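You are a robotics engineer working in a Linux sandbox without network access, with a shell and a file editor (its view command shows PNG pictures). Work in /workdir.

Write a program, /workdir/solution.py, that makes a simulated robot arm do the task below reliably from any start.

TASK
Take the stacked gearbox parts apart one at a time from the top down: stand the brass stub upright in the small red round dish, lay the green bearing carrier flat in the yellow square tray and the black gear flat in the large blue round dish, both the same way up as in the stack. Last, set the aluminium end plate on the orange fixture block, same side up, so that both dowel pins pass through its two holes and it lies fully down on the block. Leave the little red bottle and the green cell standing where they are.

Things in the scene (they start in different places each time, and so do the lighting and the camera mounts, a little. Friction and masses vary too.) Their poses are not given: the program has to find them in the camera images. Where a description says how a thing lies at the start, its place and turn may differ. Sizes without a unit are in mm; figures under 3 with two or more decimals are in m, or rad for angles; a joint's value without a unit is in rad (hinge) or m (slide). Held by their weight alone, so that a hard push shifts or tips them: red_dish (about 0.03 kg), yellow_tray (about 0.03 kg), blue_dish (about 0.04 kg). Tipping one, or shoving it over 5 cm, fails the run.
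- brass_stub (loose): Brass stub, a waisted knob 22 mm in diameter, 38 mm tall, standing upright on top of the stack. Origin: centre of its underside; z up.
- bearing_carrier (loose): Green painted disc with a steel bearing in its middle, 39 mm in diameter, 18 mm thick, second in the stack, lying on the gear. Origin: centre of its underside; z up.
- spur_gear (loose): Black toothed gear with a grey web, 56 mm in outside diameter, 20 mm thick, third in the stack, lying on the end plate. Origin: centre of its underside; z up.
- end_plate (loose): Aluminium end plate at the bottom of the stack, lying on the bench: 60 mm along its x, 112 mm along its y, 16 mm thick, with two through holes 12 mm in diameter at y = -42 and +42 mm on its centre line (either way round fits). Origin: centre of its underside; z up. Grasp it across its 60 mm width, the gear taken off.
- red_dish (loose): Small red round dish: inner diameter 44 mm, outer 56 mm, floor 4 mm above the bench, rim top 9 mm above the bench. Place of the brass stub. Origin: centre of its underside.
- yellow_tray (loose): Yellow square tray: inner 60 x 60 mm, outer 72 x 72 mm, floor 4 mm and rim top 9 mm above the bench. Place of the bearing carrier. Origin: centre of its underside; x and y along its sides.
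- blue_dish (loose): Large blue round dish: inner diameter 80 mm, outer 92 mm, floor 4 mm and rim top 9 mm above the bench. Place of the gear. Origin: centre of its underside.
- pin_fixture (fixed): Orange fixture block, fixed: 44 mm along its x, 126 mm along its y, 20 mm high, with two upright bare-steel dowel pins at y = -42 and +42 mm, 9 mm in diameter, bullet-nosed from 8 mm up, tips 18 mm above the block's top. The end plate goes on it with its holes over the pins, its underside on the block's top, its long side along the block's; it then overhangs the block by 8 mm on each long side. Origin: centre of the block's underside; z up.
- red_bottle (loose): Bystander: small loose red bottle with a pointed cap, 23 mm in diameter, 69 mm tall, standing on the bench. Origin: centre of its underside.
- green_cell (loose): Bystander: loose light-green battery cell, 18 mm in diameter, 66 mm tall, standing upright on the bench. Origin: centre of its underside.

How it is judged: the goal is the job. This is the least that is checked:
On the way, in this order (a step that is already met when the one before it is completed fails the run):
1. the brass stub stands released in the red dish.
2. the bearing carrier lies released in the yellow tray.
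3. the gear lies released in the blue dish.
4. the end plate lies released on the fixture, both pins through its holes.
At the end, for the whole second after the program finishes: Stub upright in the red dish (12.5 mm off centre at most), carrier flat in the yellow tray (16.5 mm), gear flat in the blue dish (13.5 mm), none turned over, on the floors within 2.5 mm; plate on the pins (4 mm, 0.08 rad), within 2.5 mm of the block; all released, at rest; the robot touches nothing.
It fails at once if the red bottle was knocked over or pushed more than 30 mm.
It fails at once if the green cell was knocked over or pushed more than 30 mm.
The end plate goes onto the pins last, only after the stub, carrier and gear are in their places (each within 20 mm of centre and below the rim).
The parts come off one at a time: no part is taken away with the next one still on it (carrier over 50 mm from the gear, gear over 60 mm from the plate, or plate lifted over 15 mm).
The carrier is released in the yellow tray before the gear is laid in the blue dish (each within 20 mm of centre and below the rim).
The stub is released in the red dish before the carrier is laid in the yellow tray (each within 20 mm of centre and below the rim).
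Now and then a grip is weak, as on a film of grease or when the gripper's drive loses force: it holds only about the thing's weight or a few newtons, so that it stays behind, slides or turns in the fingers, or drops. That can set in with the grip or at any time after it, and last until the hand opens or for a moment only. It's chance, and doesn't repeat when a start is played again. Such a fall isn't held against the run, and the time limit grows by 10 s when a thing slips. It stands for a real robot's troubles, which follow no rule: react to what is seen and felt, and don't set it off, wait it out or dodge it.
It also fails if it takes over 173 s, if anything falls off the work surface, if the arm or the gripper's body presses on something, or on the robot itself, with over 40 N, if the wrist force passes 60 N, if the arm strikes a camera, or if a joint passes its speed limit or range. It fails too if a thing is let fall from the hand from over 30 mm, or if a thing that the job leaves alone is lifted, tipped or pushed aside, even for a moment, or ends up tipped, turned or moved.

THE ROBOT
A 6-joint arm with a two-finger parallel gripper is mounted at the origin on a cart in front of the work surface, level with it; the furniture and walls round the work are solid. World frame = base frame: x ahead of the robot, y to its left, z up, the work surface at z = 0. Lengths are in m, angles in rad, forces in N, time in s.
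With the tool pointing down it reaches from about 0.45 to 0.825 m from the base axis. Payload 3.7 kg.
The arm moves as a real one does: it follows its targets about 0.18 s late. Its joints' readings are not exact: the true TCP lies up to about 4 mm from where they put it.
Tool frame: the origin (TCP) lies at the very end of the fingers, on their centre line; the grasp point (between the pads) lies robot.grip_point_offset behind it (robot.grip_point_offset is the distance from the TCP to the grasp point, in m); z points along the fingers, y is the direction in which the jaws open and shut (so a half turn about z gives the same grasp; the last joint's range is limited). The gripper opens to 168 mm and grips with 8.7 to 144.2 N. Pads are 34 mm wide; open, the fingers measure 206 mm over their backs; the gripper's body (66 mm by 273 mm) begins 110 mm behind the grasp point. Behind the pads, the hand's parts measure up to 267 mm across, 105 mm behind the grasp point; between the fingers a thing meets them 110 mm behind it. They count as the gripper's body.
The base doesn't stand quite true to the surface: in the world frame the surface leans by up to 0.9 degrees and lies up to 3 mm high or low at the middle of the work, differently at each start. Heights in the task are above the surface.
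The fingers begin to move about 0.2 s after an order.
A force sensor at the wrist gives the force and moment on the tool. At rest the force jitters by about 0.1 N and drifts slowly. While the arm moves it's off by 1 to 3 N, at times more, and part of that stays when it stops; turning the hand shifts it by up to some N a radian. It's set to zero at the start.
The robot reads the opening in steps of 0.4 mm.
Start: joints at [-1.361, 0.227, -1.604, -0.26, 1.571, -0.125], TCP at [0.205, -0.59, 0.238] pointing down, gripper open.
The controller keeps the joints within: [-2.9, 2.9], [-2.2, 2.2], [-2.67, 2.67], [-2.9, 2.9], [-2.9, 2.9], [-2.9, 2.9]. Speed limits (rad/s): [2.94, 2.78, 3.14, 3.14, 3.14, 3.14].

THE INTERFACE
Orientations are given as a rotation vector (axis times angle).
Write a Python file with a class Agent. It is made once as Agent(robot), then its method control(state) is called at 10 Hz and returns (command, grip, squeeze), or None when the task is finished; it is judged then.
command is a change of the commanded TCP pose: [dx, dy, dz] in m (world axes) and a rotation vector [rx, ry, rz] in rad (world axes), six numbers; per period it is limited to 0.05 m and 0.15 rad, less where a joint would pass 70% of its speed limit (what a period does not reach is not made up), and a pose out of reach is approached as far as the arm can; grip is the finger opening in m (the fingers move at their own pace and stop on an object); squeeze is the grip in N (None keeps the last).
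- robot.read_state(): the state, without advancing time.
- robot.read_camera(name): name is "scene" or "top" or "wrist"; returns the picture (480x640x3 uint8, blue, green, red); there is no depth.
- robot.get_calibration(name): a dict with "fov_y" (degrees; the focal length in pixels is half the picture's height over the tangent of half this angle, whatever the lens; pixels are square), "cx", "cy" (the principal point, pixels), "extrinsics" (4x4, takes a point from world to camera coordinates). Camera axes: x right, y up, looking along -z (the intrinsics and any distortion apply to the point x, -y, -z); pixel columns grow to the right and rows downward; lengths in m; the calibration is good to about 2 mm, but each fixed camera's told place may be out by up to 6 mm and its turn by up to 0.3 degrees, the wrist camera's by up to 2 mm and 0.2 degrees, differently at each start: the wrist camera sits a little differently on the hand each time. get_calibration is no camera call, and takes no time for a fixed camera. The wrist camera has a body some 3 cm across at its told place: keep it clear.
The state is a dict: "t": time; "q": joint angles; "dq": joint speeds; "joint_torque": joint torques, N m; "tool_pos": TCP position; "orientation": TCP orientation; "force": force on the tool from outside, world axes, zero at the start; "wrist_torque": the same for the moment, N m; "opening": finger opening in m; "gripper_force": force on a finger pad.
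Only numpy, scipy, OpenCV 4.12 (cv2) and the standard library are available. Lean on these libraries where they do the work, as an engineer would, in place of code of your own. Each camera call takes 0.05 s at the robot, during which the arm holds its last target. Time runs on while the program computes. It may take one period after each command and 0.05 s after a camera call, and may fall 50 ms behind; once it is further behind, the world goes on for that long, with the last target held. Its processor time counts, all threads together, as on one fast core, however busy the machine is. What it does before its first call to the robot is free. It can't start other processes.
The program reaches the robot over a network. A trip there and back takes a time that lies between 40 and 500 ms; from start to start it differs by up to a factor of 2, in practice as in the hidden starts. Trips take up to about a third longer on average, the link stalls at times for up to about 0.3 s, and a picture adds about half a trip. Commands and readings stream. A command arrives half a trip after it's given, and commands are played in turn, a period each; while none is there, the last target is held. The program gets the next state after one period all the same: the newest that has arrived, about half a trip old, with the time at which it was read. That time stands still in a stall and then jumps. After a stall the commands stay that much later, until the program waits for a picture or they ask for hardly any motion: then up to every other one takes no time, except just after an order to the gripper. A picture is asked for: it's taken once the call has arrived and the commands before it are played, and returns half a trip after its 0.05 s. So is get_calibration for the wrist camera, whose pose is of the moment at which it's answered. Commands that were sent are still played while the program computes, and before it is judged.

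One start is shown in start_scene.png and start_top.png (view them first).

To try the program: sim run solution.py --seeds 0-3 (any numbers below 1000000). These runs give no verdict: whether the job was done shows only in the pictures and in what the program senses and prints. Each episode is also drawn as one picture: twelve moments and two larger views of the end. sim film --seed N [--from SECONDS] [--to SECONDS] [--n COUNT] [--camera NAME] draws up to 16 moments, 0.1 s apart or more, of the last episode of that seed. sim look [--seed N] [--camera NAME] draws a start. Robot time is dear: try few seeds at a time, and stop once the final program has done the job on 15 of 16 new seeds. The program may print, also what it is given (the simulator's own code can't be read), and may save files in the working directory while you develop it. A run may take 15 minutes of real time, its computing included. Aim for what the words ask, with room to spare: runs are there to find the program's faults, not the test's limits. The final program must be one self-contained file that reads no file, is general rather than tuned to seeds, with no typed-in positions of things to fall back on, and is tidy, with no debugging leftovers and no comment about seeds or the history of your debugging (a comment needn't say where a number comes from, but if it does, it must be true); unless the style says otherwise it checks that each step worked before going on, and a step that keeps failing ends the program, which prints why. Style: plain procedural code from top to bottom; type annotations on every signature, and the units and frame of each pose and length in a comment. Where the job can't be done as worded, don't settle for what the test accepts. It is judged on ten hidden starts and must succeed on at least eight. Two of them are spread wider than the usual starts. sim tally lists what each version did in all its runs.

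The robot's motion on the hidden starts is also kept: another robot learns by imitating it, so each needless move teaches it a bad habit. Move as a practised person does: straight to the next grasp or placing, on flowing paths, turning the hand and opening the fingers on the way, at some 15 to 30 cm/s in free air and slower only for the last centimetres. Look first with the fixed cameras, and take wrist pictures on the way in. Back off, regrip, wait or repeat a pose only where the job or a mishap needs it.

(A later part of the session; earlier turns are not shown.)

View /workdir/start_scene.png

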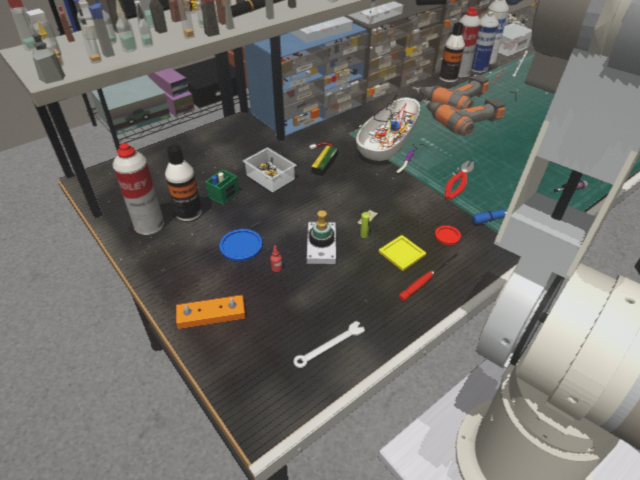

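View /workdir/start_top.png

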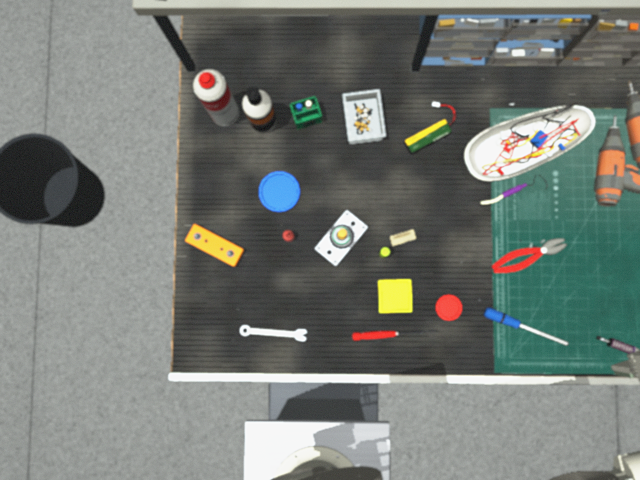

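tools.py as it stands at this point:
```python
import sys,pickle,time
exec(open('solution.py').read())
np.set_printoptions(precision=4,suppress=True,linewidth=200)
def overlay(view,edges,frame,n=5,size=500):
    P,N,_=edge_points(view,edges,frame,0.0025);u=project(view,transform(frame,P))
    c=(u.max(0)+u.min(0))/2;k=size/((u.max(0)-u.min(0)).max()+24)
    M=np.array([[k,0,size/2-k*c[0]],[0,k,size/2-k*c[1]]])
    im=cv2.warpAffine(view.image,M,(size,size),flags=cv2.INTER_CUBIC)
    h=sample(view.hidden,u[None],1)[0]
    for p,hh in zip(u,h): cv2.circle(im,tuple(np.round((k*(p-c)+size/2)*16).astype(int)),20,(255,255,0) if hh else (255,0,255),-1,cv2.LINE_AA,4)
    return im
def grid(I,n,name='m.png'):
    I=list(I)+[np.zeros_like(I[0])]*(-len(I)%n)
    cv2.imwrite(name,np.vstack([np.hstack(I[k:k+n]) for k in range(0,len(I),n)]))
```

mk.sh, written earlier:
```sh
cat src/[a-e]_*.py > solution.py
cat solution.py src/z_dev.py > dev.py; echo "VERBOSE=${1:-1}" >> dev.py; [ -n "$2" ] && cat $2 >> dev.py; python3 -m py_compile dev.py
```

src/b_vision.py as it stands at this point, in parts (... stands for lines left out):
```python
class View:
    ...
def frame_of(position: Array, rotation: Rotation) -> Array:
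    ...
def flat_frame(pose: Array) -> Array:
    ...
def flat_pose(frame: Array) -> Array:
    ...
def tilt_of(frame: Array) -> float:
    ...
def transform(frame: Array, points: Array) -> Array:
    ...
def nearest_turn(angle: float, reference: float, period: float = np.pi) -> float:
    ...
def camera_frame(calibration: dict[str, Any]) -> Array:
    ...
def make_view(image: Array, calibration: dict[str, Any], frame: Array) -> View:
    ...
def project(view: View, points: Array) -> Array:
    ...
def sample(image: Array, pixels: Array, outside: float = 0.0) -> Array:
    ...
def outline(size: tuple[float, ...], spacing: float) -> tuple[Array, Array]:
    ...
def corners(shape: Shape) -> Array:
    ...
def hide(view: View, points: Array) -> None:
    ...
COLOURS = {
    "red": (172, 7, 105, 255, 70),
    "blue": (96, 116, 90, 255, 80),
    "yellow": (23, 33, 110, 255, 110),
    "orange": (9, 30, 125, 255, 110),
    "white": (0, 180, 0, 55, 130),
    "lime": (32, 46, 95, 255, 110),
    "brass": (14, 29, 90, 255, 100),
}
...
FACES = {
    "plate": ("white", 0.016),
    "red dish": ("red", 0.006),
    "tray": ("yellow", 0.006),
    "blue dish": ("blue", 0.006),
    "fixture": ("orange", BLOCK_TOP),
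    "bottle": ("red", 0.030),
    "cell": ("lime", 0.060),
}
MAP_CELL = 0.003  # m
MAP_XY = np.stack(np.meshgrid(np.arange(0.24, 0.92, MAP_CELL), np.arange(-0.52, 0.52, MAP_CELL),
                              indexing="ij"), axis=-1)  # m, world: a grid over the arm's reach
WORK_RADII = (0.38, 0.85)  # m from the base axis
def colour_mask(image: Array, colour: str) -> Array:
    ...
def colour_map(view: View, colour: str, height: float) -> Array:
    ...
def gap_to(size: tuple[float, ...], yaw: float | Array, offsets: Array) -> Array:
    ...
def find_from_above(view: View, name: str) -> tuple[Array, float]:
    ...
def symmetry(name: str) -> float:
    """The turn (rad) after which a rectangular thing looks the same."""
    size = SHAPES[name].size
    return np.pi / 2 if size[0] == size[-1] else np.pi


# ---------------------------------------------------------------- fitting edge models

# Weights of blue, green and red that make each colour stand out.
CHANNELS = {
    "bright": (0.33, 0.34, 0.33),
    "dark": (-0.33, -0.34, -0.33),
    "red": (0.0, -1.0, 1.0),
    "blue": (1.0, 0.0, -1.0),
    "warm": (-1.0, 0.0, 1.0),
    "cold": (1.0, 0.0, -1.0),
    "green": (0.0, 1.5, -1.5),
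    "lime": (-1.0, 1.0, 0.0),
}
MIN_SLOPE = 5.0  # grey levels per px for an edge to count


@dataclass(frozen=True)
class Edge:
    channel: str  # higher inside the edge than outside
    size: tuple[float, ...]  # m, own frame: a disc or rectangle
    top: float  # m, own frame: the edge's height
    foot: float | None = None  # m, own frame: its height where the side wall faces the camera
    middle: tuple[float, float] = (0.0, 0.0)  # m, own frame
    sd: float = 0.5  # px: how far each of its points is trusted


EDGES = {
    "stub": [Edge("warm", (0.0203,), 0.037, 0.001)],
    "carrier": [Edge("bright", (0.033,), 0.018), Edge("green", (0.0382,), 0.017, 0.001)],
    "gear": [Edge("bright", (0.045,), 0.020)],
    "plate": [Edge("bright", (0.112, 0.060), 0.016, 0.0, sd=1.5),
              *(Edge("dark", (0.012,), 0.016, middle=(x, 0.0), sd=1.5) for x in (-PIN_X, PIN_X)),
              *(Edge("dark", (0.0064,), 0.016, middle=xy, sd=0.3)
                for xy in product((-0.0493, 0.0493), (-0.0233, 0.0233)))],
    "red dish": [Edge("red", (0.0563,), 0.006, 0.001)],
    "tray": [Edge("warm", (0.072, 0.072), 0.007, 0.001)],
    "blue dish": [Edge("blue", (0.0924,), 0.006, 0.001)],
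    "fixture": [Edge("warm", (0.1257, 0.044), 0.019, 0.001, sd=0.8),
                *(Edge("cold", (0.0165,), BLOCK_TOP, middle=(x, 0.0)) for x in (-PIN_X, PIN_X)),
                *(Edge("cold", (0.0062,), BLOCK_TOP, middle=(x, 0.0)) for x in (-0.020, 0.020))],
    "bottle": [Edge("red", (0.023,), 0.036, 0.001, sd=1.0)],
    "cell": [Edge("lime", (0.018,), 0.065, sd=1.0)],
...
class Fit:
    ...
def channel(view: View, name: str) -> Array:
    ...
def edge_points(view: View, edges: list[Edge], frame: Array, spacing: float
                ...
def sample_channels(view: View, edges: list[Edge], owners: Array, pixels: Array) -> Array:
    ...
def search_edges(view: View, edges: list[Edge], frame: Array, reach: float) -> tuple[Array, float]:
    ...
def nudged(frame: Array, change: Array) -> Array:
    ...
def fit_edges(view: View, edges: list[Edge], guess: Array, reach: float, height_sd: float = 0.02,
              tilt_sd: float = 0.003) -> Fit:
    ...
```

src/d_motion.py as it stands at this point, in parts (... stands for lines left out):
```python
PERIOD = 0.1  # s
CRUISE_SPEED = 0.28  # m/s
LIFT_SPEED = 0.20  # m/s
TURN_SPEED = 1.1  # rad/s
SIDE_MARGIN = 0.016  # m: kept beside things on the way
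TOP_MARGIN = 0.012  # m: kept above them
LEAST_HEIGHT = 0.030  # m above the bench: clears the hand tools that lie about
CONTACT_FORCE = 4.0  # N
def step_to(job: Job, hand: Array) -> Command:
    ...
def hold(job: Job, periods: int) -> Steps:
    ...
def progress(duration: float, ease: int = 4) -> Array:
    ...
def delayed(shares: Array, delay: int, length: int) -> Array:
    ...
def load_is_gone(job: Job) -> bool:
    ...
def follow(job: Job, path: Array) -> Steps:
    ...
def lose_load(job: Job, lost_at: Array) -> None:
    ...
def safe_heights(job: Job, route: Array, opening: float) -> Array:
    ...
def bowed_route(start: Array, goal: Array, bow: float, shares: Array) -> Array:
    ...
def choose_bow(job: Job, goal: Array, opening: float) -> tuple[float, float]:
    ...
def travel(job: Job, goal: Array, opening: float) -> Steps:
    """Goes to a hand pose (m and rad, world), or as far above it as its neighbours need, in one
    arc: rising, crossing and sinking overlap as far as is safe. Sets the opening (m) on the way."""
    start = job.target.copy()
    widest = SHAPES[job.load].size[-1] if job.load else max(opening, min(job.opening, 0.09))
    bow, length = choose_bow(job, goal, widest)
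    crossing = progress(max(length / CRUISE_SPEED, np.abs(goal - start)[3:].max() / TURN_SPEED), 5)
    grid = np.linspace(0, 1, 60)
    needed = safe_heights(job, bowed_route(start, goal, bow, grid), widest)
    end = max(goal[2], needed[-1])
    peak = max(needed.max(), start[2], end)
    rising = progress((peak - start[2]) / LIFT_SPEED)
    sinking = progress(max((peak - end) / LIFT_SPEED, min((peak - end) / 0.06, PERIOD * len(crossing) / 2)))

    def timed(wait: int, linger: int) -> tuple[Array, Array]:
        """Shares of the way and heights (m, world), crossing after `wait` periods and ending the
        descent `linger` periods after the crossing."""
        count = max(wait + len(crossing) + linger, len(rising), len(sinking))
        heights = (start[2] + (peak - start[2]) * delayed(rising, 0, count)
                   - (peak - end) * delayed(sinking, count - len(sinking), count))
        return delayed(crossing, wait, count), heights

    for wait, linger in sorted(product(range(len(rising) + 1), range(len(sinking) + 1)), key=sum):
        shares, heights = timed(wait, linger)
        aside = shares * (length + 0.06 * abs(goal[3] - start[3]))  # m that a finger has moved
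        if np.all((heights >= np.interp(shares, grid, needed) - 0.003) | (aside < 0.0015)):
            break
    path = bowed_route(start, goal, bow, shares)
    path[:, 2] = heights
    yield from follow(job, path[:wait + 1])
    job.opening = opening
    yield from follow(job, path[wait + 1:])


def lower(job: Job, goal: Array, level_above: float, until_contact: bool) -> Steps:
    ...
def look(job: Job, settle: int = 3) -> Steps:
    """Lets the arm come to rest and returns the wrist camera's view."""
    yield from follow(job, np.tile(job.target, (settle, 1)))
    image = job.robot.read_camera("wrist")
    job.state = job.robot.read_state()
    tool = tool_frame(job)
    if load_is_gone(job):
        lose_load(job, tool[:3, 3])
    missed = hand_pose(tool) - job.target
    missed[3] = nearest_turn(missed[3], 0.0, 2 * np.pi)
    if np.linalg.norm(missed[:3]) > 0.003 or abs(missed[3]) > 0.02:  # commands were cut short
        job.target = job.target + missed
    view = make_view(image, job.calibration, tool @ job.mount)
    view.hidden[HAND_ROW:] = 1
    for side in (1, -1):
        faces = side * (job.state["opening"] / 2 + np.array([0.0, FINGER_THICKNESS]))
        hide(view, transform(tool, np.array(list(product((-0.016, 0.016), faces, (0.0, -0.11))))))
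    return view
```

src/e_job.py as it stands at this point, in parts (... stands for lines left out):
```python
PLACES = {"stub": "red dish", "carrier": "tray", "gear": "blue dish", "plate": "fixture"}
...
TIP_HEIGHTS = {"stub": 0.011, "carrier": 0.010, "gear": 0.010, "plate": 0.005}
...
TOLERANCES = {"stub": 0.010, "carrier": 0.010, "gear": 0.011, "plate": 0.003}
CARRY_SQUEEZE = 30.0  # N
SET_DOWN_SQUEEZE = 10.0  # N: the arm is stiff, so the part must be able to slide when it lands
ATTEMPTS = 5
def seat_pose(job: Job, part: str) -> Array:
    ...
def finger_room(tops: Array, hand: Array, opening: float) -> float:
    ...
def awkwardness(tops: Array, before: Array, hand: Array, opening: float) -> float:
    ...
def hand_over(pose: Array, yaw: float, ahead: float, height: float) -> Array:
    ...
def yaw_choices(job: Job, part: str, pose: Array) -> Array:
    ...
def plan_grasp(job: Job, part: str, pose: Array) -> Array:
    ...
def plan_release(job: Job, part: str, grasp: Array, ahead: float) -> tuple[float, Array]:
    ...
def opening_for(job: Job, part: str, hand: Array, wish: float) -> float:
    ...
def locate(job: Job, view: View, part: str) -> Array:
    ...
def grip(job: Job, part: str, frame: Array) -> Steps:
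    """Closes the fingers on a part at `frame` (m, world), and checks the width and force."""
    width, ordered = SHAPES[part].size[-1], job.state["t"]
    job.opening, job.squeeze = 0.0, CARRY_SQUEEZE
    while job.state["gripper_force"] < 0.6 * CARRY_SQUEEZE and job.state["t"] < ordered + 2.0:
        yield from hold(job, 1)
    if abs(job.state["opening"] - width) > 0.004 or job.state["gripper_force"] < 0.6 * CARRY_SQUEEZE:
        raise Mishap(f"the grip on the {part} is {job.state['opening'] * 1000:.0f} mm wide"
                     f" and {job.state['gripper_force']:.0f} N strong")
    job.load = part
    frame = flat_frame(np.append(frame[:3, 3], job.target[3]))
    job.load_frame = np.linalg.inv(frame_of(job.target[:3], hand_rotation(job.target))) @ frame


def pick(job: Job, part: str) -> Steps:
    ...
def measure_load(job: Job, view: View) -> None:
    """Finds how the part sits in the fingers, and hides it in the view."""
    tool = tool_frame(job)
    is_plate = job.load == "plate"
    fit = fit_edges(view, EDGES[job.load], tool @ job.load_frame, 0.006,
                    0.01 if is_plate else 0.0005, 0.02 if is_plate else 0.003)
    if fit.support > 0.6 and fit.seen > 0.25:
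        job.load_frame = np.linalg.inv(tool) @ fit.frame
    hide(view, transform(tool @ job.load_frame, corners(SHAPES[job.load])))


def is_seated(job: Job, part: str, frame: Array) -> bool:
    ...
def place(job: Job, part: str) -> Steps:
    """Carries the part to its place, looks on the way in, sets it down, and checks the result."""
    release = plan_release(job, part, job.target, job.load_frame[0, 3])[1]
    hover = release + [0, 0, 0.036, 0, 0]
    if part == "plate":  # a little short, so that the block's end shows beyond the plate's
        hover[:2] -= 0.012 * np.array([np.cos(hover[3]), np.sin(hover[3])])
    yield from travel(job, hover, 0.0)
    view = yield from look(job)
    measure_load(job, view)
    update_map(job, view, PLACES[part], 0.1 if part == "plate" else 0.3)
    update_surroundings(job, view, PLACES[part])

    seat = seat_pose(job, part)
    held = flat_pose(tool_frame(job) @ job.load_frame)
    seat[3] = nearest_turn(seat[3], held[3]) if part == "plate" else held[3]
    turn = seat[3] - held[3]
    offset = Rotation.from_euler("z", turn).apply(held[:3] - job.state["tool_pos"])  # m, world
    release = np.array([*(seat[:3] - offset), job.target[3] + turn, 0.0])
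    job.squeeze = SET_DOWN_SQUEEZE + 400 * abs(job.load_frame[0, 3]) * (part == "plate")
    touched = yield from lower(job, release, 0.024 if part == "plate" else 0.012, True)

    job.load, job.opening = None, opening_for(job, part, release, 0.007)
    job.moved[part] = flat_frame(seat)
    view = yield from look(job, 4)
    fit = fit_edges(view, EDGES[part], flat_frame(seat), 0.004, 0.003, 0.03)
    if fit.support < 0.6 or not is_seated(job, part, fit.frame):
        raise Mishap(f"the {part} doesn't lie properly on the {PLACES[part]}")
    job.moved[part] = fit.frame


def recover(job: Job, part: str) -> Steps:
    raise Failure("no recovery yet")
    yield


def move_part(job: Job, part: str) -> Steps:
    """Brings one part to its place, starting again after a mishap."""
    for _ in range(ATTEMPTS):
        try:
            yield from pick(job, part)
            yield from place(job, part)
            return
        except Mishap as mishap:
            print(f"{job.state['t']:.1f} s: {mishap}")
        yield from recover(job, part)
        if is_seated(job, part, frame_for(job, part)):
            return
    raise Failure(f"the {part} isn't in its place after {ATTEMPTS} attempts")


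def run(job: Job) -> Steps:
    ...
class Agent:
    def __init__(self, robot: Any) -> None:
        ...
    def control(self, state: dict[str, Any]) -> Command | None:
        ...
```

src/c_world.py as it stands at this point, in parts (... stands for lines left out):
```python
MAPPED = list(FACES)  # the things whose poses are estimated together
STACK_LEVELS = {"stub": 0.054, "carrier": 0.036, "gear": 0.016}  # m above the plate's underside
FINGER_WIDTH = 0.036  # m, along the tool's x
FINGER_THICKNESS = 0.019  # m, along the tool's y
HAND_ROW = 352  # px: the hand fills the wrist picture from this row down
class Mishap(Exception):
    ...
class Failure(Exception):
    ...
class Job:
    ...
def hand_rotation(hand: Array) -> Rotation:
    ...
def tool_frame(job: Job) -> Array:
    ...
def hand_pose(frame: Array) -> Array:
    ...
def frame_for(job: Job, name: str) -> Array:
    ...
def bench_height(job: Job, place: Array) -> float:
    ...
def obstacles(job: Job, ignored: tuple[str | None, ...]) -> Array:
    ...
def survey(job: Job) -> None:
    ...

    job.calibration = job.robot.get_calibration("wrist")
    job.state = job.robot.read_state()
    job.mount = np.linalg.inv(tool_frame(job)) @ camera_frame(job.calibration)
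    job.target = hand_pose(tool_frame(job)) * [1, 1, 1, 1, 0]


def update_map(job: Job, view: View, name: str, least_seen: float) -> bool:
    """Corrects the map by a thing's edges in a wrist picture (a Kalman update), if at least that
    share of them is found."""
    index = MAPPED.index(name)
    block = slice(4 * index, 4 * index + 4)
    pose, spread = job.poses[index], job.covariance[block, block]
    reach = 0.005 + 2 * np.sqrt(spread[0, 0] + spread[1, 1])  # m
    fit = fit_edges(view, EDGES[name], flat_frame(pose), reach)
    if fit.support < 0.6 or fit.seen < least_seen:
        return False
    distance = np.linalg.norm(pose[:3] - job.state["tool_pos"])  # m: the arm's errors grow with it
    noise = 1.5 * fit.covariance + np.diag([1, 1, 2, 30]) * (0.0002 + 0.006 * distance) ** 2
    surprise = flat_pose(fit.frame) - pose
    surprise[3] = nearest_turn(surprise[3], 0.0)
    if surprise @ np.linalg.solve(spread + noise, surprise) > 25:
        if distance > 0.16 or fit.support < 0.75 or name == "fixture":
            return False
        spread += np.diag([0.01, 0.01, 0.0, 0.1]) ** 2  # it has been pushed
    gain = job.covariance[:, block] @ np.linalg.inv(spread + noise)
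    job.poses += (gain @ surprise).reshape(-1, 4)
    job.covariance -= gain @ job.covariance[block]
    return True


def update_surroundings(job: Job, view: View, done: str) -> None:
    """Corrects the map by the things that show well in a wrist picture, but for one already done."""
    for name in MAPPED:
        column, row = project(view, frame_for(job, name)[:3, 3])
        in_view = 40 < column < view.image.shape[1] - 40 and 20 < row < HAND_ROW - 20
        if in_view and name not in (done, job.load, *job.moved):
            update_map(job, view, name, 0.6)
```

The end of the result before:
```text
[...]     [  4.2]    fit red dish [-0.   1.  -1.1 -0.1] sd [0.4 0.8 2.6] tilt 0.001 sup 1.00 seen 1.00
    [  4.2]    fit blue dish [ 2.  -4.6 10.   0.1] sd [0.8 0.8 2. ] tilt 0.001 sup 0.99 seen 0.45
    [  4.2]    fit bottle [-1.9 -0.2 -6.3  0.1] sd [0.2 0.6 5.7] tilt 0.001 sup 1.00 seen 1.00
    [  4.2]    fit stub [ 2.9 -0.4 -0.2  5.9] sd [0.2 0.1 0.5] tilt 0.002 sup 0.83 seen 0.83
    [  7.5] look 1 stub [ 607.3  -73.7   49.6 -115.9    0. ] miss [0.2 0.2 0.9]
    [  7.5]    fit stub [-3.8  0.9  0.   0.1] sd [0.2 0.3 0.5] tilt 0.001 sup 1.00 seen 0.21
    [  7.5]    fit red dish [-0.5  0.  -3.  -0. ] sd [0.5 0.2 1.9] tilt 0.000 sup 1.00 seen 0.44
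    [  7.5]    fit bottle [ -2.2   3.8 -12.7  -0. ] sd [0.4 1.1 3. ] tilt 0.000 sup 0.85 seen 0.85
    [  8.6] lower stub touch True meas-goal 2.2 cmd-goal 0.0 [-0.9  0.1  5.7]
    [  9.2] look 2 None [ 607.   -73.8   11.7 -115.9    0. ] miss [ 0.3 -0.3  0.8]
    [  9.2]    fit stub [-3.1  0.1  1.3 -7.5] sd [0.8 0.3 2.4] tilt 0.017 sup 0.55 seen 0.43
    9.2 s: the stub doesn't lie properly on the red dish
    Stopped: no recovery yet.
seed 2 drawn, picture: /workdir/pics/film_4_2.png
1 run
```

```bash
cd /workdir; cat >> tools.py <<'E'
import glob,os
def last(): return sorted(glob.glob('d/run_*'),key=os.path.getmtime)[-1]
def load(run,i):
    d=pickle.load(open(f'{run}/p{i}.pkl','rb'));return View(d['image'],d['focal'],d['centre'],d['frame'],d['hidden']),d
E
cat > show.py <<'E'
from tools import *
run=sys.argv[1] if len(sys.argv)>1 and sys.argv[1]!='-' else last()
R=pickle.load(open(run+'/rec.pkl','rb'));I=[]
ids=[int(a) for a in sys.argv[2:]] or range(len(R['pics']))
for i in ids:
    v,d=load(run,i);k=2;im=cv2.resize(v.image[110:390,150:450],None,fx=k,fy=k,interpolation=cv2.INTER_CUBIC)
    for j,n,g,f,su,se in R['fits']:
        if j==i and n in EDGES:
            P,_,_=edge_points(v,EDGES[n],f,0.003);u=project(v,transform(f,P));h=sample(v.hidden,u[None],1)[0]
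            for p,hh in zip(u,h): cv2.circle(im,tuple(np.round(((p-[150,110])*k+.5)*16).astype(int)),16,(255,255,0) if hh else (255,0,255),-1,cv2.LINE_AA,4)
    cv2.putText(im,str(i),(5,20),0,.7,(0,255,0),2);I.append(im)
grid(I,3 if len(I)<10 else 4)
E
python3 show.py; awk '$1>4.2{printf "%.2f cmd %.4f z %.4f F %.1f %.1f %.1f op %.4f gf %.1f ord %.3f %d\n",$1,$4,$9,$10,$11,$12,$13,$14,$15,$16}' d/run_2180134/log.txt
```

View /workdir/m.png

```text
4.32 cmd 0.1250 z 0.1379 F 0.1 0.6 0.3 op 0.0460 gf 0.0 ord 0.046 10
4.43 cmd 0.1130 z 0.1377 F 0.3 0.6 0.3 op 0.0460 gf 0.0 ord 0.046 10
4.51 cmd 0.1010 z 0.1379 F 0.1 1.0 1.3 op 0.0460 gf 0.0 ord 0.046 10
4.64 cmd 0.0896 z 0.1339 F 0.5 0.5 1.7 op 0.0460 gf 0.0 ord 0.046 10
4.72 cmd 0.0800 z 0.1277 F 0.4 0.6 1.2 op 0.0460 gf 0.0 ord 0.046 10
4.83 cmd 0.0722 z 0.1165 F 0.5 0.9 0.6 op 0.0460 gf 0.0 ord 0.046 10
4.92 cmd 0.0664 z 0.1061 F -1.1 -0.0 -0.6 op 0.0460 gf 0.0 ord 0.046 10
5.04 cmd 0.0637 z 0.0936 F -1.5 0.3 -0.3 op 0.0460 gf 0.0 ord 0.046 10
5.13 cmd 0.0637 z 0.0843 F -0.5 -0.2 -0.6 op 0.0460 gf 0.0 ord 0.000 30
5.22 cmd 0.0637 z 0.0771 F -0.2 0.2 -1.4 op 0.0460 gf 0.0 ord 0.000 30
5.34 cmd 0.0637 z 0.0690 F -0.3 0.5 -0.7 op 0.0460 gf 0.0 ord 0.000 30
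5.44 cmd 0.0637 z 0.0656 F -0.5 0.9 -0.4 op 0.0460 gf 0.0 ord 0.000 30
5.53 cmd 0.0637 z 0.0648 F -0.7 0.6 -0.4 op 0.0452 gf 0.0 ord 0.000 30
5.64 cmd 0.0637 z 0.0651 F -0.1 0.8 0.3 op 0.0314 gf 0.0 ord 0.000 30
5.73 cmd 0.0654 z 0.0651 F -0.1 -0.0 0.5 op 0.0194 gf 30.1 ord 0.000 30
5.83 cmd 0.0698 z 0.0651 F -1.0 0.5 4.4 op 0.0194 gf 30.1 ord 0.000 30
5.93 cmd 0.0742 z 0.0651 F -1.8 0.5 7.0 op 0.0194 gf 30.1 ord 0.000 30
6.03 cmd 0.0759 z 0.0651 F -1.8 0.7 7.2 op 0.0194 gf 30.1 ord 0.000 30
6.13 cmd 0.0751 z 0.0651 F 0.5 0.3 1.3 op 0.0194 gf 30.0 ord 0.000 30
6.22 cmd 0.0721 z 0.0666 F -0.4 0.8 -1.4 op 0.0194 gf 29.9 ord 0.000 30
6.33 cmd 0.0669 z 0.0721 F -0.1 2.1 -0.5 op 0.0194 gf 29.9 ord 0.000 30
6.44 cmd 0.0609 z 0.0762 F -0.1 2.9 0.2 op 0.0194 gf 29.9 ord 0.000 30
6.54 cmd 0.0554 z 0.0770 F 1.3 1.9 0.5 op 0.0194 gf 29.9 ord 0.000 30
6.62 cmd 0.0516 z 0.0750 F -0.8 -0.1 0.3 op 0.0194 gf 29.9 ord 0.000 30
6.73 cmd 0.0500 z 0.0698 F 2.2 0.4 -1.2 op 0.0194 gf 29.9 ord 0.000 30
6.82 cmd 0.0496 z 0.0649 F 2.7 -0.3 0.6 op 0.0194 gf 29.9 ord 0.000 30
6.91 cmd 0.0496 z 0.0592 F -0.4 -1.3 0.4 op 0.0194 gf 29.9 ord 0.000 30
7.04 cmd 0.0496 z 0.0529 F 0.1 0.0 -1.0 op 0.0194 gf 29.9 ord 0.000 30
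7.14 cmd 0.0496 z 0.0510 F 0.7 0.5 -0.4 op 0.0194 gf 29.9 ord 0.000 30
7.22 cmd 0.0456 z 0.0508 F -0.3 0.8 -0.3 op 0.0194 gf 29.9 ord 0.000 10
7.65 cmd 0.0376 z 0.0503 F -0.5 0.4 -0.4 op 0.0194 gf 29.9 ord 0.000 10
7.75 cmd 0.0285 z 0.0502 F -0.4 0.4 -0.7 op 0.0198 gf 9.9 ord 0.000 10
7.85 cmd 0.0213 z 0.0501 F -0.7 0.3 -0.1 op 0.0198 gf 10.0 ord 0.000 10
7.94 cmd 0.0161 z 0.0486 F -0.2 0.1 1.1 op 0.0198 gf 10.0 ord 0.000 10
8.05 cmd 0.0133 z 0.0420 F 0.2 1.1 1.3 op 0.0198 gf 10.0 ord 0.000 10
8.15 cmd 0.0125 z 0.0325 F 0.1 -0.5 -0.1 op 0.0198 gf 10.0 ord 0.000 10
8.23 cmd 0.0117 z 0.0252 F -0.5 0.4 -0.7 op 0.0198 gf 10.0 ord 0.000 10
8.35 cmd 0.0117 z 0.0180 F -0.1 0.7 -0.8 op 0.0198 gf 10.0 ord 0.000 10
8.45 cmd 0.0117 z 0.0149 F 0.8 -0.1 -1.1 op 0.0198 gf 10.0 ord 0.000 10
8.55 cmd 0.0117 z 0.0140 F -1.2 0.6 5.5 op 0.0198 gf 10.2 ord 0.036 10
8.62 cmd 0.0117 z 0.0140 F -1.7 0.4 6.9 op 0.0198 gf 10.2 ord 0.036 10
8.72 cmd 0.0117 z 0.0139 F -1.8 0.6 8.2 op 0.0198 gf 10.2 ord 0.036 10
8.86 cmd 0.0117 z 0.0139 F -2.3 0.6 8.8 op 0.0198 gf 10.3 ord 0.036 10
```

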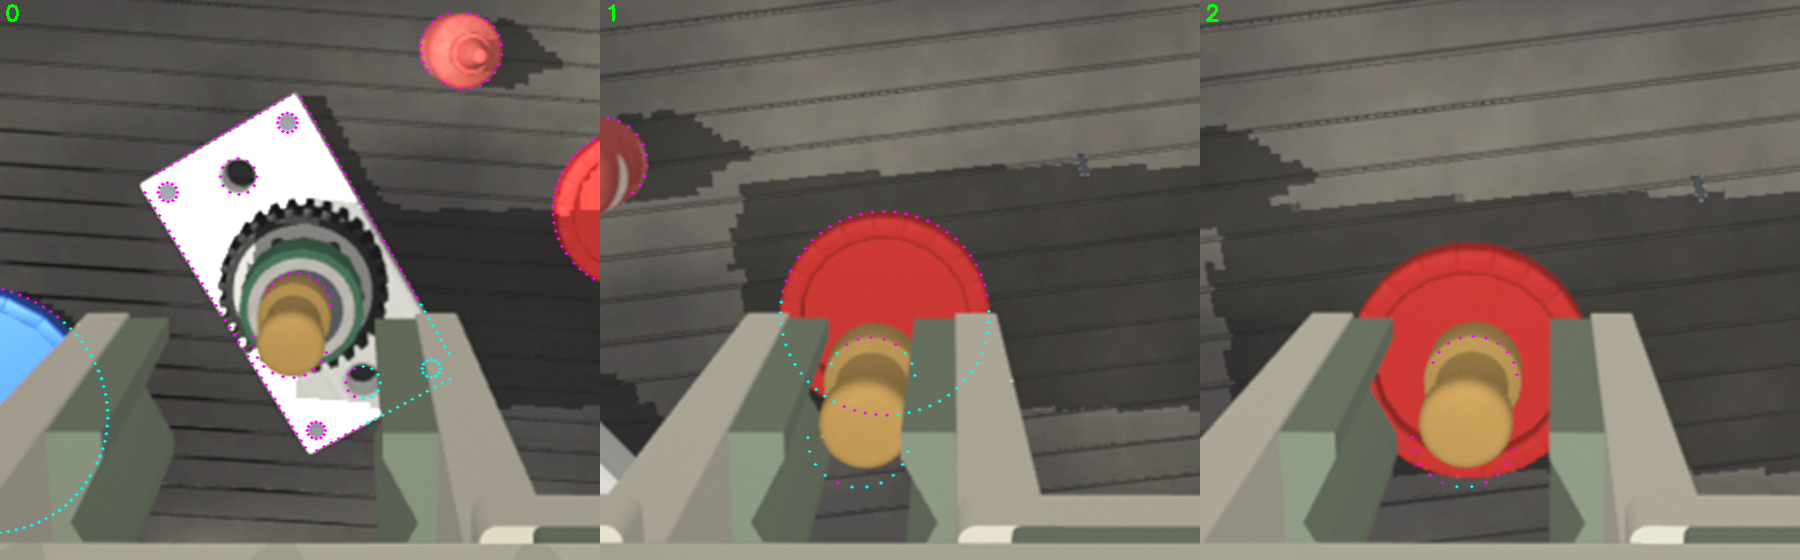

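```bash
cd /workdir; python3 - <<'E'
import re
def sub(f,a,b):
    s=open(f).read();assert a in s,a;open(f,'w').write(s.replace(a,b))
sub('src/b_vision.py','Edge("warm", (0.0203,)','Edge("yellow", (0.0203,)')
sub('src/b_vision.py','    "lime": (-1.0, 1.0, 0.0),','    "yellow": (-1.0, 1.0, 0.0),')
sub('src/b_vision.py','Edge("lime"','Edge("yellow"')
sub('src/d_motion.py','''    if np.linalg.norm(missed[:3]) > 0.003 or abs(missed[3]) > 0.02:  # commands were cut short
        job.target = job.target + missed
''','''    cut_short = np.linalg.norm(missed[:3]) > 0.003 or abs(missed[3]) > 0.02
    job.target = job.target + missed * (1 if cut_short else np.eye(5)[2])  # a height offset stays
''')
sub('src/e_job.py','np.linalg.inv(frame_of(job.target[:3], hand_rotation(job.target))) @ frame','np.linalg.inv(tool_frame(job)) @ frame')
sub('src/e_job.py','fit.seen > 0.25','fit.seen > 0.15')
sub('src/e_job.py','    touched = yield from','    yield from')
E
sh mk.sh; sim run dev.py --seeds 2; python3 show.py
```

View /workdir/m.png

```text
seed 2: ran (34.47 s, 0.24 s of it while the program computed)
  peaks (forces smoothed over 0.04 s; joint_speed as a share of its limit): {'wrist_N': 18.02, 'joint_speed': 0.35}
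  printed:
    d/run_2181214
    [  4.3] look 0 None [586.3  44.  138.3  74.8   0. ] miss [ 0.1 -1.   0. ]
    [  4.3]    fit plate [-10.2  -3.2  -1.    3. ] sd [0.1 0.1 0.4] tilt 0.002 sup 0.87 seen 0.69
    [  4.3]    fit red dish [-0.   1.1 -1.1 -0.1] sd [0.4 0.8 2.6] tilt 0.001 sup 1.00 seen 1.00
    [  4.3]    fit blue dish [ 2.  -4.7 10.   0.1] sd [0.8 0.8 2. ] tilt 0.001 sup 0.99 seen 0.45
    [  4.3]    fit bottle [-1.9 -0.2 -6.4  0.1] sd [0.2 0.6 5.7] tilt 0.001 sup 1.00 seen 1.00
    [  4.3]    fit stub [ 2.9 -0.4 -0.2  6.1] sd [0.2 0.1 0.5] tilt 0.002 sup 0.81 seen 0.81
    [  7.6] look 1 stub [ 607.7  -73.6   49.2 -115.9    0. ] miss [0.2 0.3 0. ]
    [  7.6]    fit stub [-0.2 -0.6 -0.2 -1.4] sd [0.2 0.2 0.5] tilt 0.002 sup 1.00 seen 0.36
    [  7.6]    fit red dish [-0.5 -0.  -3.1 -0. ] sd [0.5 0.2 2. ] tilt 0.000 sup 1.00 seen 0.43
    [  7.6]    fit bottle [ -2.1   3.8 -12.4  -0. ] sd [0.4 1.1 3. ] tilt 0.000 sup 0.79 seen 0.79
    [  8.8] lower stub touch True meas-goal 0.6 cmd-goal -1.3 [-1.2  0.1  7. ]
    [  9.5] look 2 None [ 607.7  -73.4   10.1 -115.9    0. ] miss [ 0.2 -0.3  0. ]
    [  9.5]    fit stub [ 0.  -0.3 -3.8 -1.2] sd [0.7 0.3 2.3] tilt 0.019 sup 0.76 seen 0.76
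    [ 11.3] look 3 None [575.9  41.1  81.3  75.6   0. ] miss [ 0.1 -1.   0. ]
    [ 11.3]    fit plate [ 0.4 -0.3  1.5  1.4] sd [0.1 0.1 0.3] tilt 0.004 sup 0.80 seen 0.62
    [ 11.3]    fit red dish [ 0.6  0.6  1.7 -0.5] sd [0.3 0.6 1.8] tilt 0.001 sup 1.00 seen 1.00
    [ 11.3]    fit blue dish [ 2.5 -5.1  9.8 -0.1] sd [0.6 0.8 1.6] tilt 0.000 sup 1.00 seen 0.41
    [ 11.3]    fit bottle [ 0.  -0.2 -2.7  0.2] sd [0.1 0.5 4. ] tilt 0.001 sup 1.00 seen 1.00
    [ 11.3]    fit carrier [ 0.9 -1.4 -0.   0.9] sd [0.2 0.1 0.5] tilt 0.001 sup 0.99 seen 0.99
    [ 14.8] look 4 carrier [ 577.7 -251.5   47.3 -403.5    0. ] miss [0.5 0.6 0. ]
    [ 14.8]    fit carrier [-0.2 -0.9 -0.  -0.9] sd [0.1 0.1 0.5] tilt 0.001 sup 0.96 seen 0.62
    [ 14.8]    fit tray [ 0.7  1.1 -0.1  3. ] sd [0.3 0.2 1.2] tilt 0.000 sup 1.00 seen 0.45
    [ 16.2] lower carrier touch True meas-goal -1.1 cmd-goal -2.5 [-1.1  0.5  8.4]
    [ 17.0] look 5 None [ 578.5 -249.9    8.3 -403.5    0. ] miss [ 0.1 -0.2  0. ]
    [ 17.0]    fit carrier [ 0.9 -0.4 -2.6  0.7] sd [0.3 0.2 1.1] tilt 0.012 sup 1.00 seen 1.00
    [ 19.4] look 6 None [576.1  41.   64.4  75.2   0. ] miss [ 0.  -0.7  0. ]
    [ 19.4]    fit plate [ 0.4 -0.4  1.8 -0. ] sd [0.1 0.1 0.5] tilt 0.001 sup 0.72 seen 0.52
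    [ 19.4]    fit red dish [ 0.5  0.5  1.2 -0.4] sd [0.3 0.6 1.6] tilt 0.002 sup 1.00 seen 1.00
    [ 19.4]    fit bottle [ 0.1 -0.3 -3.1  0.1] sd [0.1 0.5 3.5] tilt 0.001 sup 1.00 seen 1.00
    [ 19.4]    fit gear [ 1.9 -1.1 -0.  -0.1] sd [0.2 0.1 0.5] tilt 0.001 sup 1.00 seen 1.00
    [ 22.2] look 7 gear [517.4 157.9  50.3 302.7   0. ] miss [ 0.3 -1.1  0. ]
    [ 22.2]    fit gear [  0.4  -0.8  -0.1 -11.7] sd [0.2 0.1 0.5] tilt 0.002 sup 1.00 seen 0.80
    [ 22.2]    fit blue dish [-0.  -1.4  0.8  0. ] sd [0.3 0.1 1. ] tilt 0.000 sup 0.91 seen 0.41
    [ 22.2]    fit plate [ 0.3 -0.3 -0.6  1.2] sd [0.  0.1 0.2] tilt 0.004 sup 0.90 seen 0.90
    [ 23.9] lower gear touch True meas-goal -0.9 cmd-goal -2.5 [-1.8 -0.2  7. ]
    [ 24.6] look 8 None [517.  157.3  13.5 302.7   0. ] miss [ 0.2 -0.2  0. ]
    [ 24.6]    fit gear [ 0.8  0.1 -1.2  0.2] sd [0.5 0.2 1.2] tilt 0.012 sup 1.00 seen 0.84
    [ 26.4] look 9 None [576.3  40.7  45.5 593.7   0. ] miss [-0.   0.4  0. ]
    [ 26.4]    fit plate [ 0.9 -1.2  1.1  2.3] sd [0.1 0.1 0.4] tilt 0.000 sup 0.95 seen 0.66
    [ 26.4]    fit blue dish [-2.2  1.4 -2.3  8.1] sd [0.5 0.3 1. ] tilt 0.005 sup 0.86 seen 0.44
    [ 26.4]    fit bottle [ 1.  -3.8 -8.1  0.2] sd [0.2 0.9 2.9] tilt 0.000 sup 0.90 seen 0.90
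    [ 29.5] look 10 plate [ 410.8   39.1   61.7 1259.6    0. ] miss [-0.2 -0.1  0. ]
    [ 29.5]    fit plate [ 1.1 -0.2  0.7  0.7] sd [0.3 0.2 0.6] tilt 0.007 sup 0.81 seen 0.33
    [ 29.5]    fit fixture [ 1.9 -0.1 -4.3 -0.4] sd [0.3 0.2 2. ] tilt 0.001 sup 1.00 seen 0.23
    [ 31.6] lower plate touch True meas-goal -0.3 cmd-goal -2.1 [-1.7 -0.2  7.6]
    [ 32.3] look 11 None [ 415.3   50.7   23.3 1257.4    0. ] miss [ 0.2 -0.2  0. ]
    [ 32.3]    fit plate [ 1.  -0.1 -0.6 -1.2] sd [0.2 0.2 0.6] tilt 0.007 sup 0.83 seen 0.48
    Done: all four parts are in their places.
seed 2 drawn, picture: /workdir/pics/film_5_2.png
1 run
```

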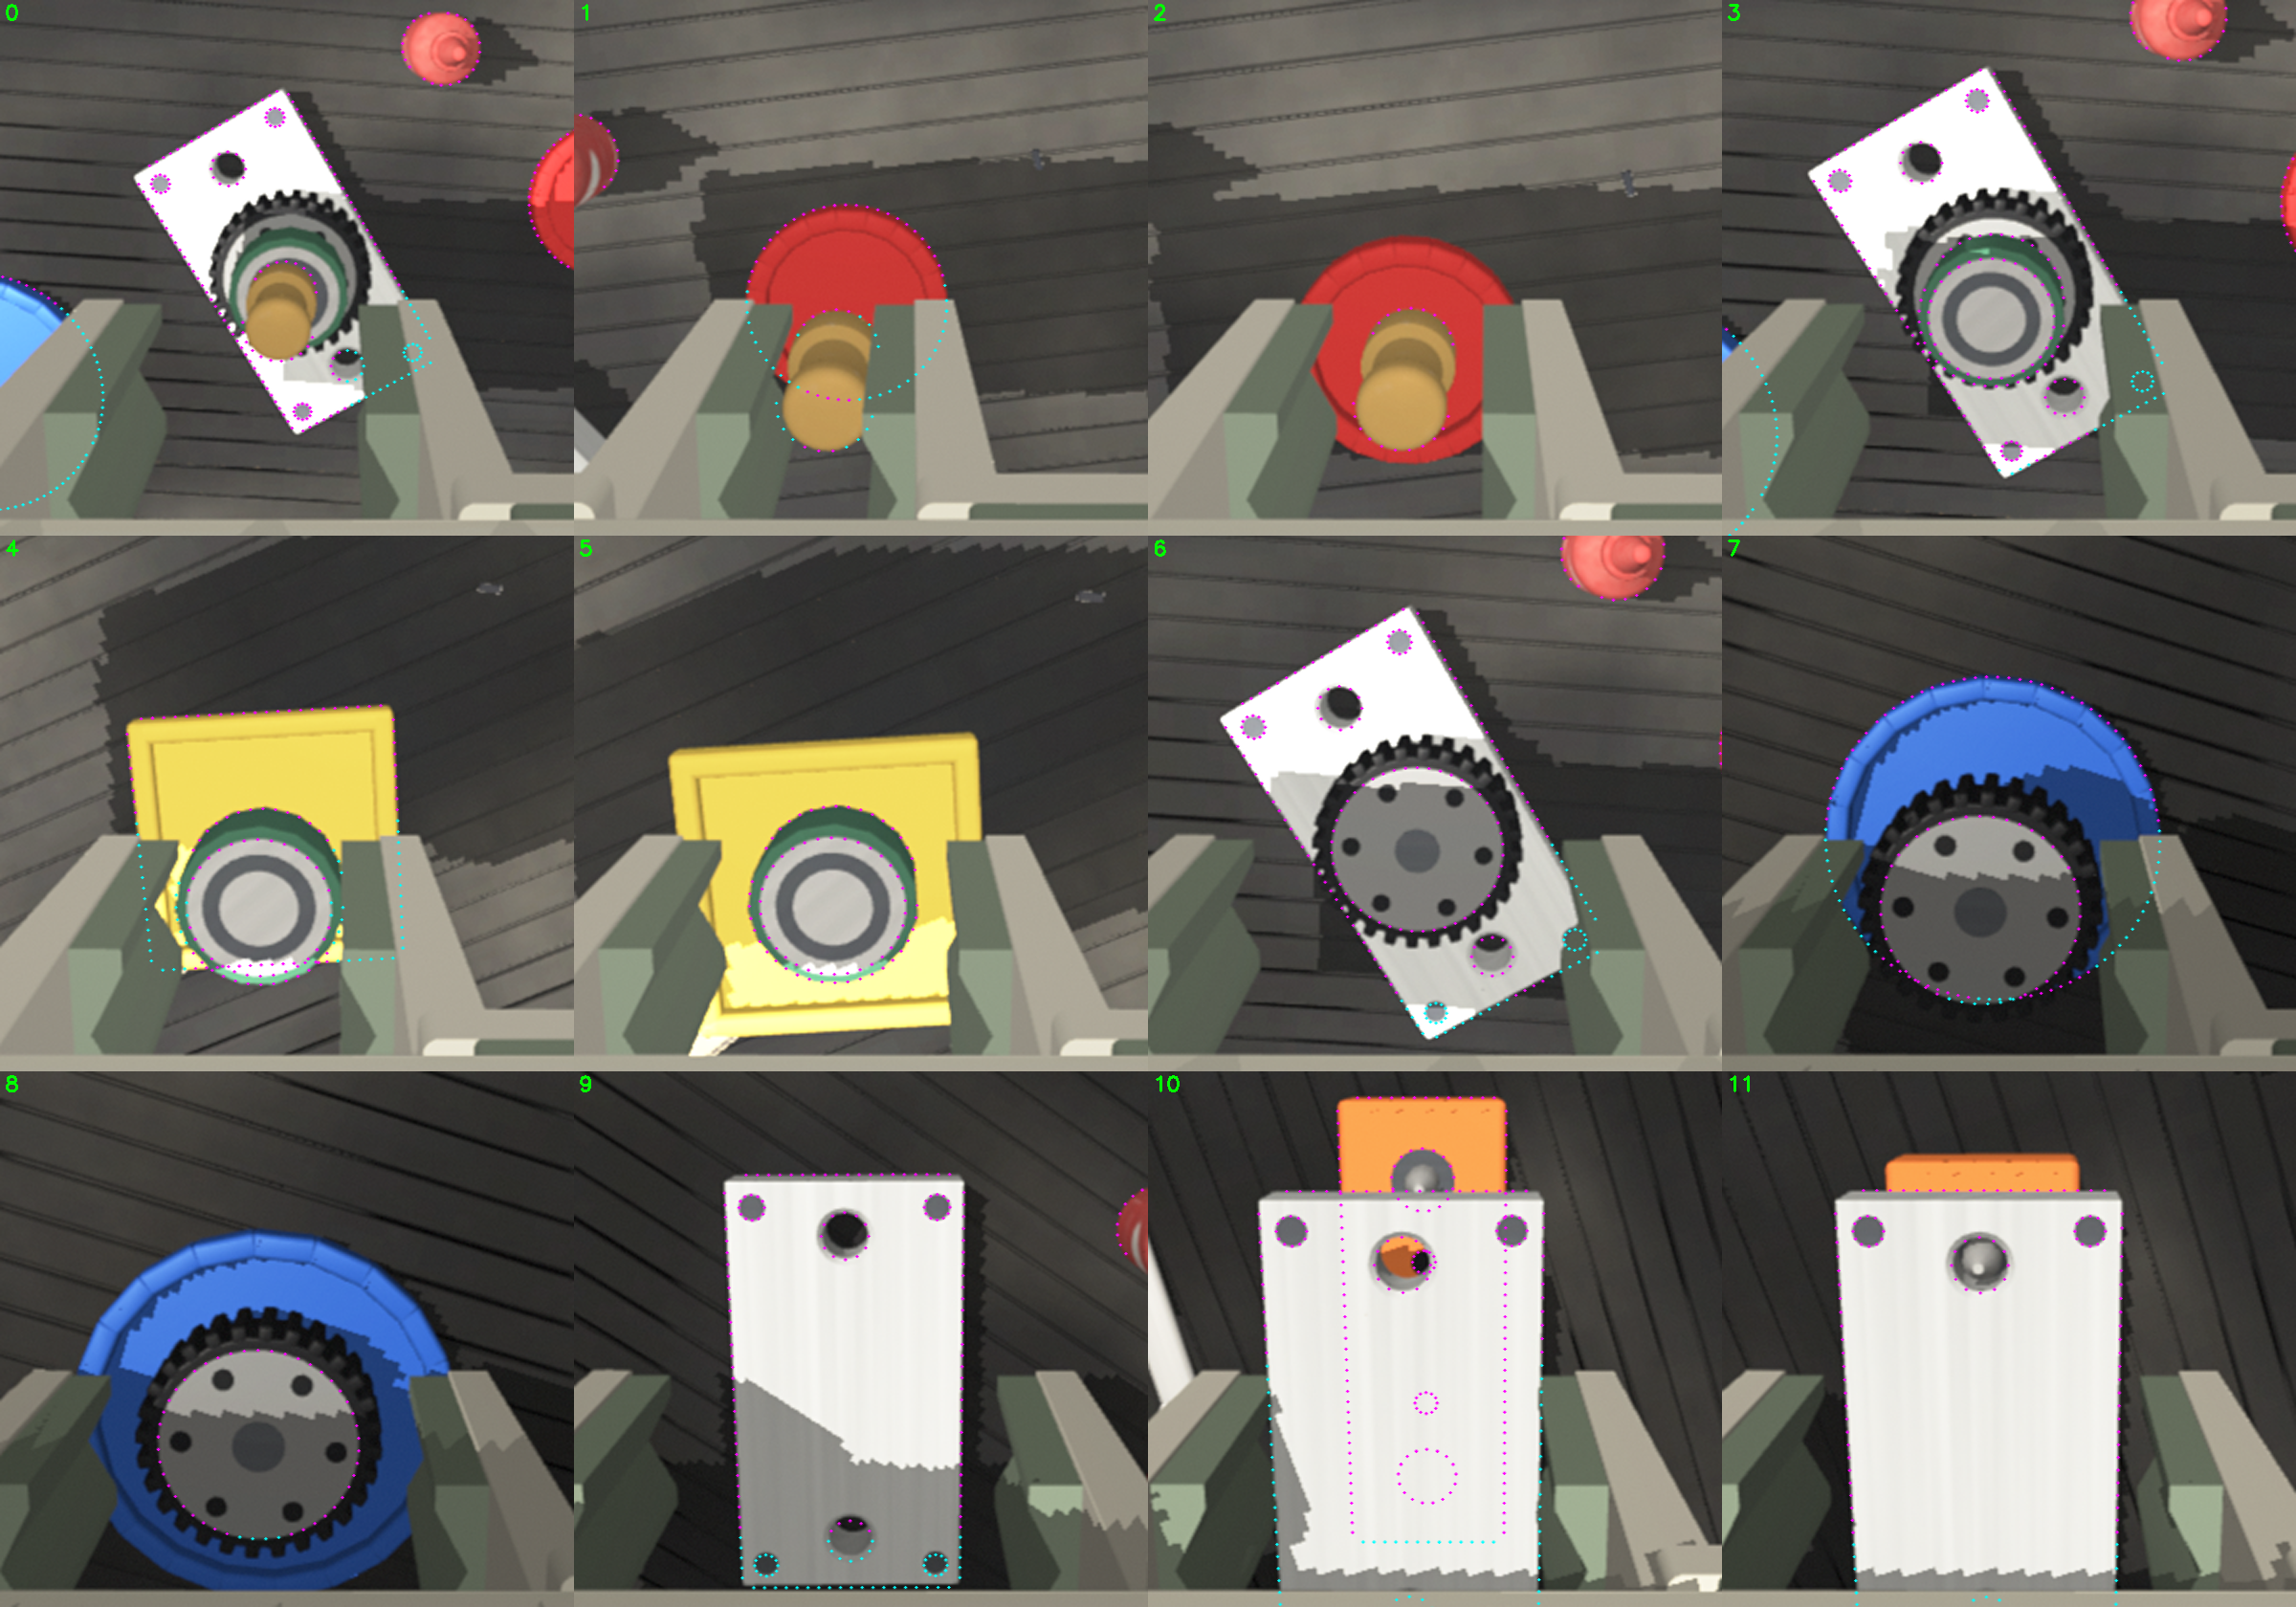

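```bash
cd /workdir; cat > ed.py <<'E'
def sub(f,a,b):
    f='src/'+f;s=open(f).read();assert s.count(a)==1,(s.count(a),a);open(f,'w').write(s.replace(a,b))
def between(f,a,b,new):
    f='src/'+f;s=open(f).read();i=s.index(a);j=s.index(b,i) if b else len(s);open(f,'w').write(s[:i]+new+s[j:])
E
python3 - <<'E'
from ed import *
sub('c_world.py','if fit.support < 0.6 or fit.seen < least_seen:','if fit.support < least_support or fit.seen < least_seen:')
sub('c_world.py','name: str, least_seen: float) -> bool:','name: str, least_seen: float, least_support: float = 0.6) -> bool:')
sub('c_world.py','update_map(job, view, name, 0.6)','update_map(job, view, name, 0.6, 0.85)')
sub('e_job.py','''    update_map(job, view, PLACES[part], 0.1''','''    index = 4 * MAPPED.index(PLACES[part]) + np.arange(2)
    job.covariance[index, index] += 0.002 ** 2  # this picture shows the load too, so it counts most
    update_map(job, view, PLACES[part], 0.1''')
between('e_job.py','def recover','def move_part','''def recover(job: Job, part: str) -> Steps:
    """Opens the hand, rises, and finds the part again."""
    guess = frame_for(job, part)
    job.load, job.opening = None, SHAPES[part].size[-1] + 0.014
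    yield from travel(job, np.array([*guess[:2, 3], 0.15, job.target[3], 0.0]), 0.1)
    view = yield from look(job)
    fit = fit_edges(view, EDGES[part], guess, 0.08, 0.02, 0.05)
    if fit.support < 0.7:
        raise Failure("lost")
    job.moved[part] = fit.frame


''')
E
sh mk.sh 0; sim run dev.py --seeds 25,19,31,7,11,13
```

```text
seed 25: ran (42.88 s, 0.62 s of it while the program computed)
  peaks (forces smoothed over 0.04 s; joint_speed as a share of its limit): {'wrist_N': 19.29, 'joint_speed': 0.27}
  printed:
    d/run_2182609
    [  9.6] lower stub touch True meas-goal 0.9 cmd-goal -1.1 [-1.1  0.3  5.8]
    [ 18.0] lower carrier touch True meas-goal 0.1 cmd-goal -1.8 [-0.5  0.2  6.1]
    23.4 s: the gear slipped out of the fingers
    [ 31.6] lower gear touch True meas-goal 0.7 cmd-goal -1.2 [-1.4  0.1  4.7]
    [ 39.9] lower plate touch True meas-goal 1.2 cmd-goal -0.6 [0.  1.  4.5]
    Done: all four parts are in their places.
seed 19: ran (40.18 s, 0.35 s of it while the program computed)
  peaks (forces smoothed over 0.04 s; joint_speed as a share of its limit): {'wrist_N': 19.71, 'joint_speed': 0.33}
  printed:
    d/run_2182618
    [  9.8] lower stub touch True meas-goal 0.8 cmd-goal -1.1 [-1.5  1.2  8.7]
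    [ 18.5] lower carrier touch True meas-goal 0.1 cmd-goal -1.9 [-0.8  0.1  5.2]
    [ 27.4] lower gear touch True meas-goal 0.4 cmd-goal -1.6 [-1. -0.  5.]
    [ 37.1] lower plate touch True meas-goal -0.2 cmd-goal -2.1 [-2.4  0.6 12.5]
    Done: all four parts are in their places.
seed 31: ran (36.63 s, 0.34 s of it while the program computed)
  peaks (forces smoothed over 0.04 s; joint_speed as a share of its limit): {'wrist_N': 25.12, 'joint_speed': 0.25}
  printed:
    d/run_2182613
    [  8.3] lower stub touch True meas-goal 0.1 cmd-goal -1.8 [-1.8  2.   7.4]
    [ 16.2] lower carrier touch True meas-goal -0.5 cmd-goal -2.3 [-1.9 -0.3  9. ]
    [ 24.8] lower gear touch True meas-goal -0.5 cmd-goal -2.3 [-3.1  0.9 12.4]
    [ 33.7] lower plate touch True meas-goal 4.2 cmd-goal 0.0 [-6.6 -0.7 24.5]
    Done: all four parts are in their places.
seed 7: ran (36.68 s, 0.33 s of it while the program computed)
  peaks (forces smoothed over 0.04 s; joint_speed as a share of its limit): {'wrist_N': 21.75, 'joint_speed': 0.31}
  printed:
    d/run_2182613
    [  9.8] lower stub touch True meas-goal 1.1 cmd-goal -0.8 [-1.4  0.2  7.4]
    [ 17.5] lower carrier touch True meas-goal 0.7 cmd-goal -1.3 [-0.9 -0.4  6.3]
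    [ 25.4] lower gear touch True meas-goal -0.6 cmd-goal -2.3 [-1.6  0.4  9. ]
    [ 33.6] lower plate touch True meas-goal 4.8 cmd-goal 0.0 [-9.3  0.2 22.3]
    Done: all four parts are in their places.
seed 11: ran (37.34 s, 0.55 s of it while the program computed)
  peaks (forces smoothed over 0.04 s; joint_speed as a share of its limit): {'wrist_N': 18.46, 'joint_speed': 0.32}
  printed:
    d/run_2183826
    [  8.1] lower stub touch True meas-goal 0.8 cmd-goal -0.4 [ 0.1 -0.2  4.9]
    12.8 s: the carrier slipped out of the fingers
    [ 19.8] lower carrier touch True meas-goal 2.5 cmd-goal 0.0 [-1.8  0.  13.1]
    [ 26.5] lower gear touch True meas-goal -0.0 cmd-goal -1.9 [-1.4  0.9  5.8]
    [ 34.5] lower plate touch True meas-goal 0.7 cmd-goal -1.0 [-1.5 -0.1  6. ]
    Done: all four parts are in their places.
seed 13: ran (72.36 s, 2.67 s of it while the program computed)
  peaks (forces smoothed over 0.04 s; joint_speed as a share of its limit): {'wrist_N': 28.71, 'joint_speed': 0.35}
  printed:
    d/run_2183839
    [  8.6] lower stub touch True meas-goal 2.7 cmd-goal 0.0 [-3.8  1.7 18.3]
    [ 17.3] lower carrier touch False meas-goal -6.2 cmd-goal -7.0 [-0.1  1.2  1.8]
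    [ 25.1] lower gear touch True meas-goal 0.8 cmd-goal -1.1 [-1.4  0.4  4.9]
    [ 33.2] lower plate touch True meas-goal 3.7 cmd-goal 0.0 [-6.2  0.5 26.3]
    34.0 s: the plate doesn't lie properly on the fixture
    [ 41.9] lower plate touch True meas-goal 3.5 cmd-goal 0.0 [-6.2  0.9 26. ]
    42.9 s: the plate doesn't lie properly on the fixture
    [ 50.6] lower plate touch True meas-goal 2.3 cmd-goal 0.0 [-3.3  0.4 11.9]
    51.5 s: the plate doesn't lie properly on the fixture
    [ 59.2] lower plate touch True meas-goal 4.0 cmd-goal 0.0 [-7.1 -0.8 25.4]
    60.1 s: the plate doesn't lie properly on the fixture
    [ 68.0] lower plate touch True meas-goal 3.4 cmd-goal 0.0 [-6.7 -1.1 15.3]
    68.8 s: the plate doesn't lie properly on the fixture
    Stopped: the plate isn't in its place after 5 attempts.
seed 7 drawn, picture: /workdir/pics/film_11_7.png
seed 11 drawn, picture: /workdir/pics/film_11_11.png
seed 13 drawn, picture: /workdir/pics/film_11_13.png
seed 19 drawn, picture: /workdir/pics/film_11_19.png
seed 25 drawn, picture: /workdir/pics/film_11_25.png
seed 31 drawn, picture: /workdir/pics/film_11_31.png
6 run
```

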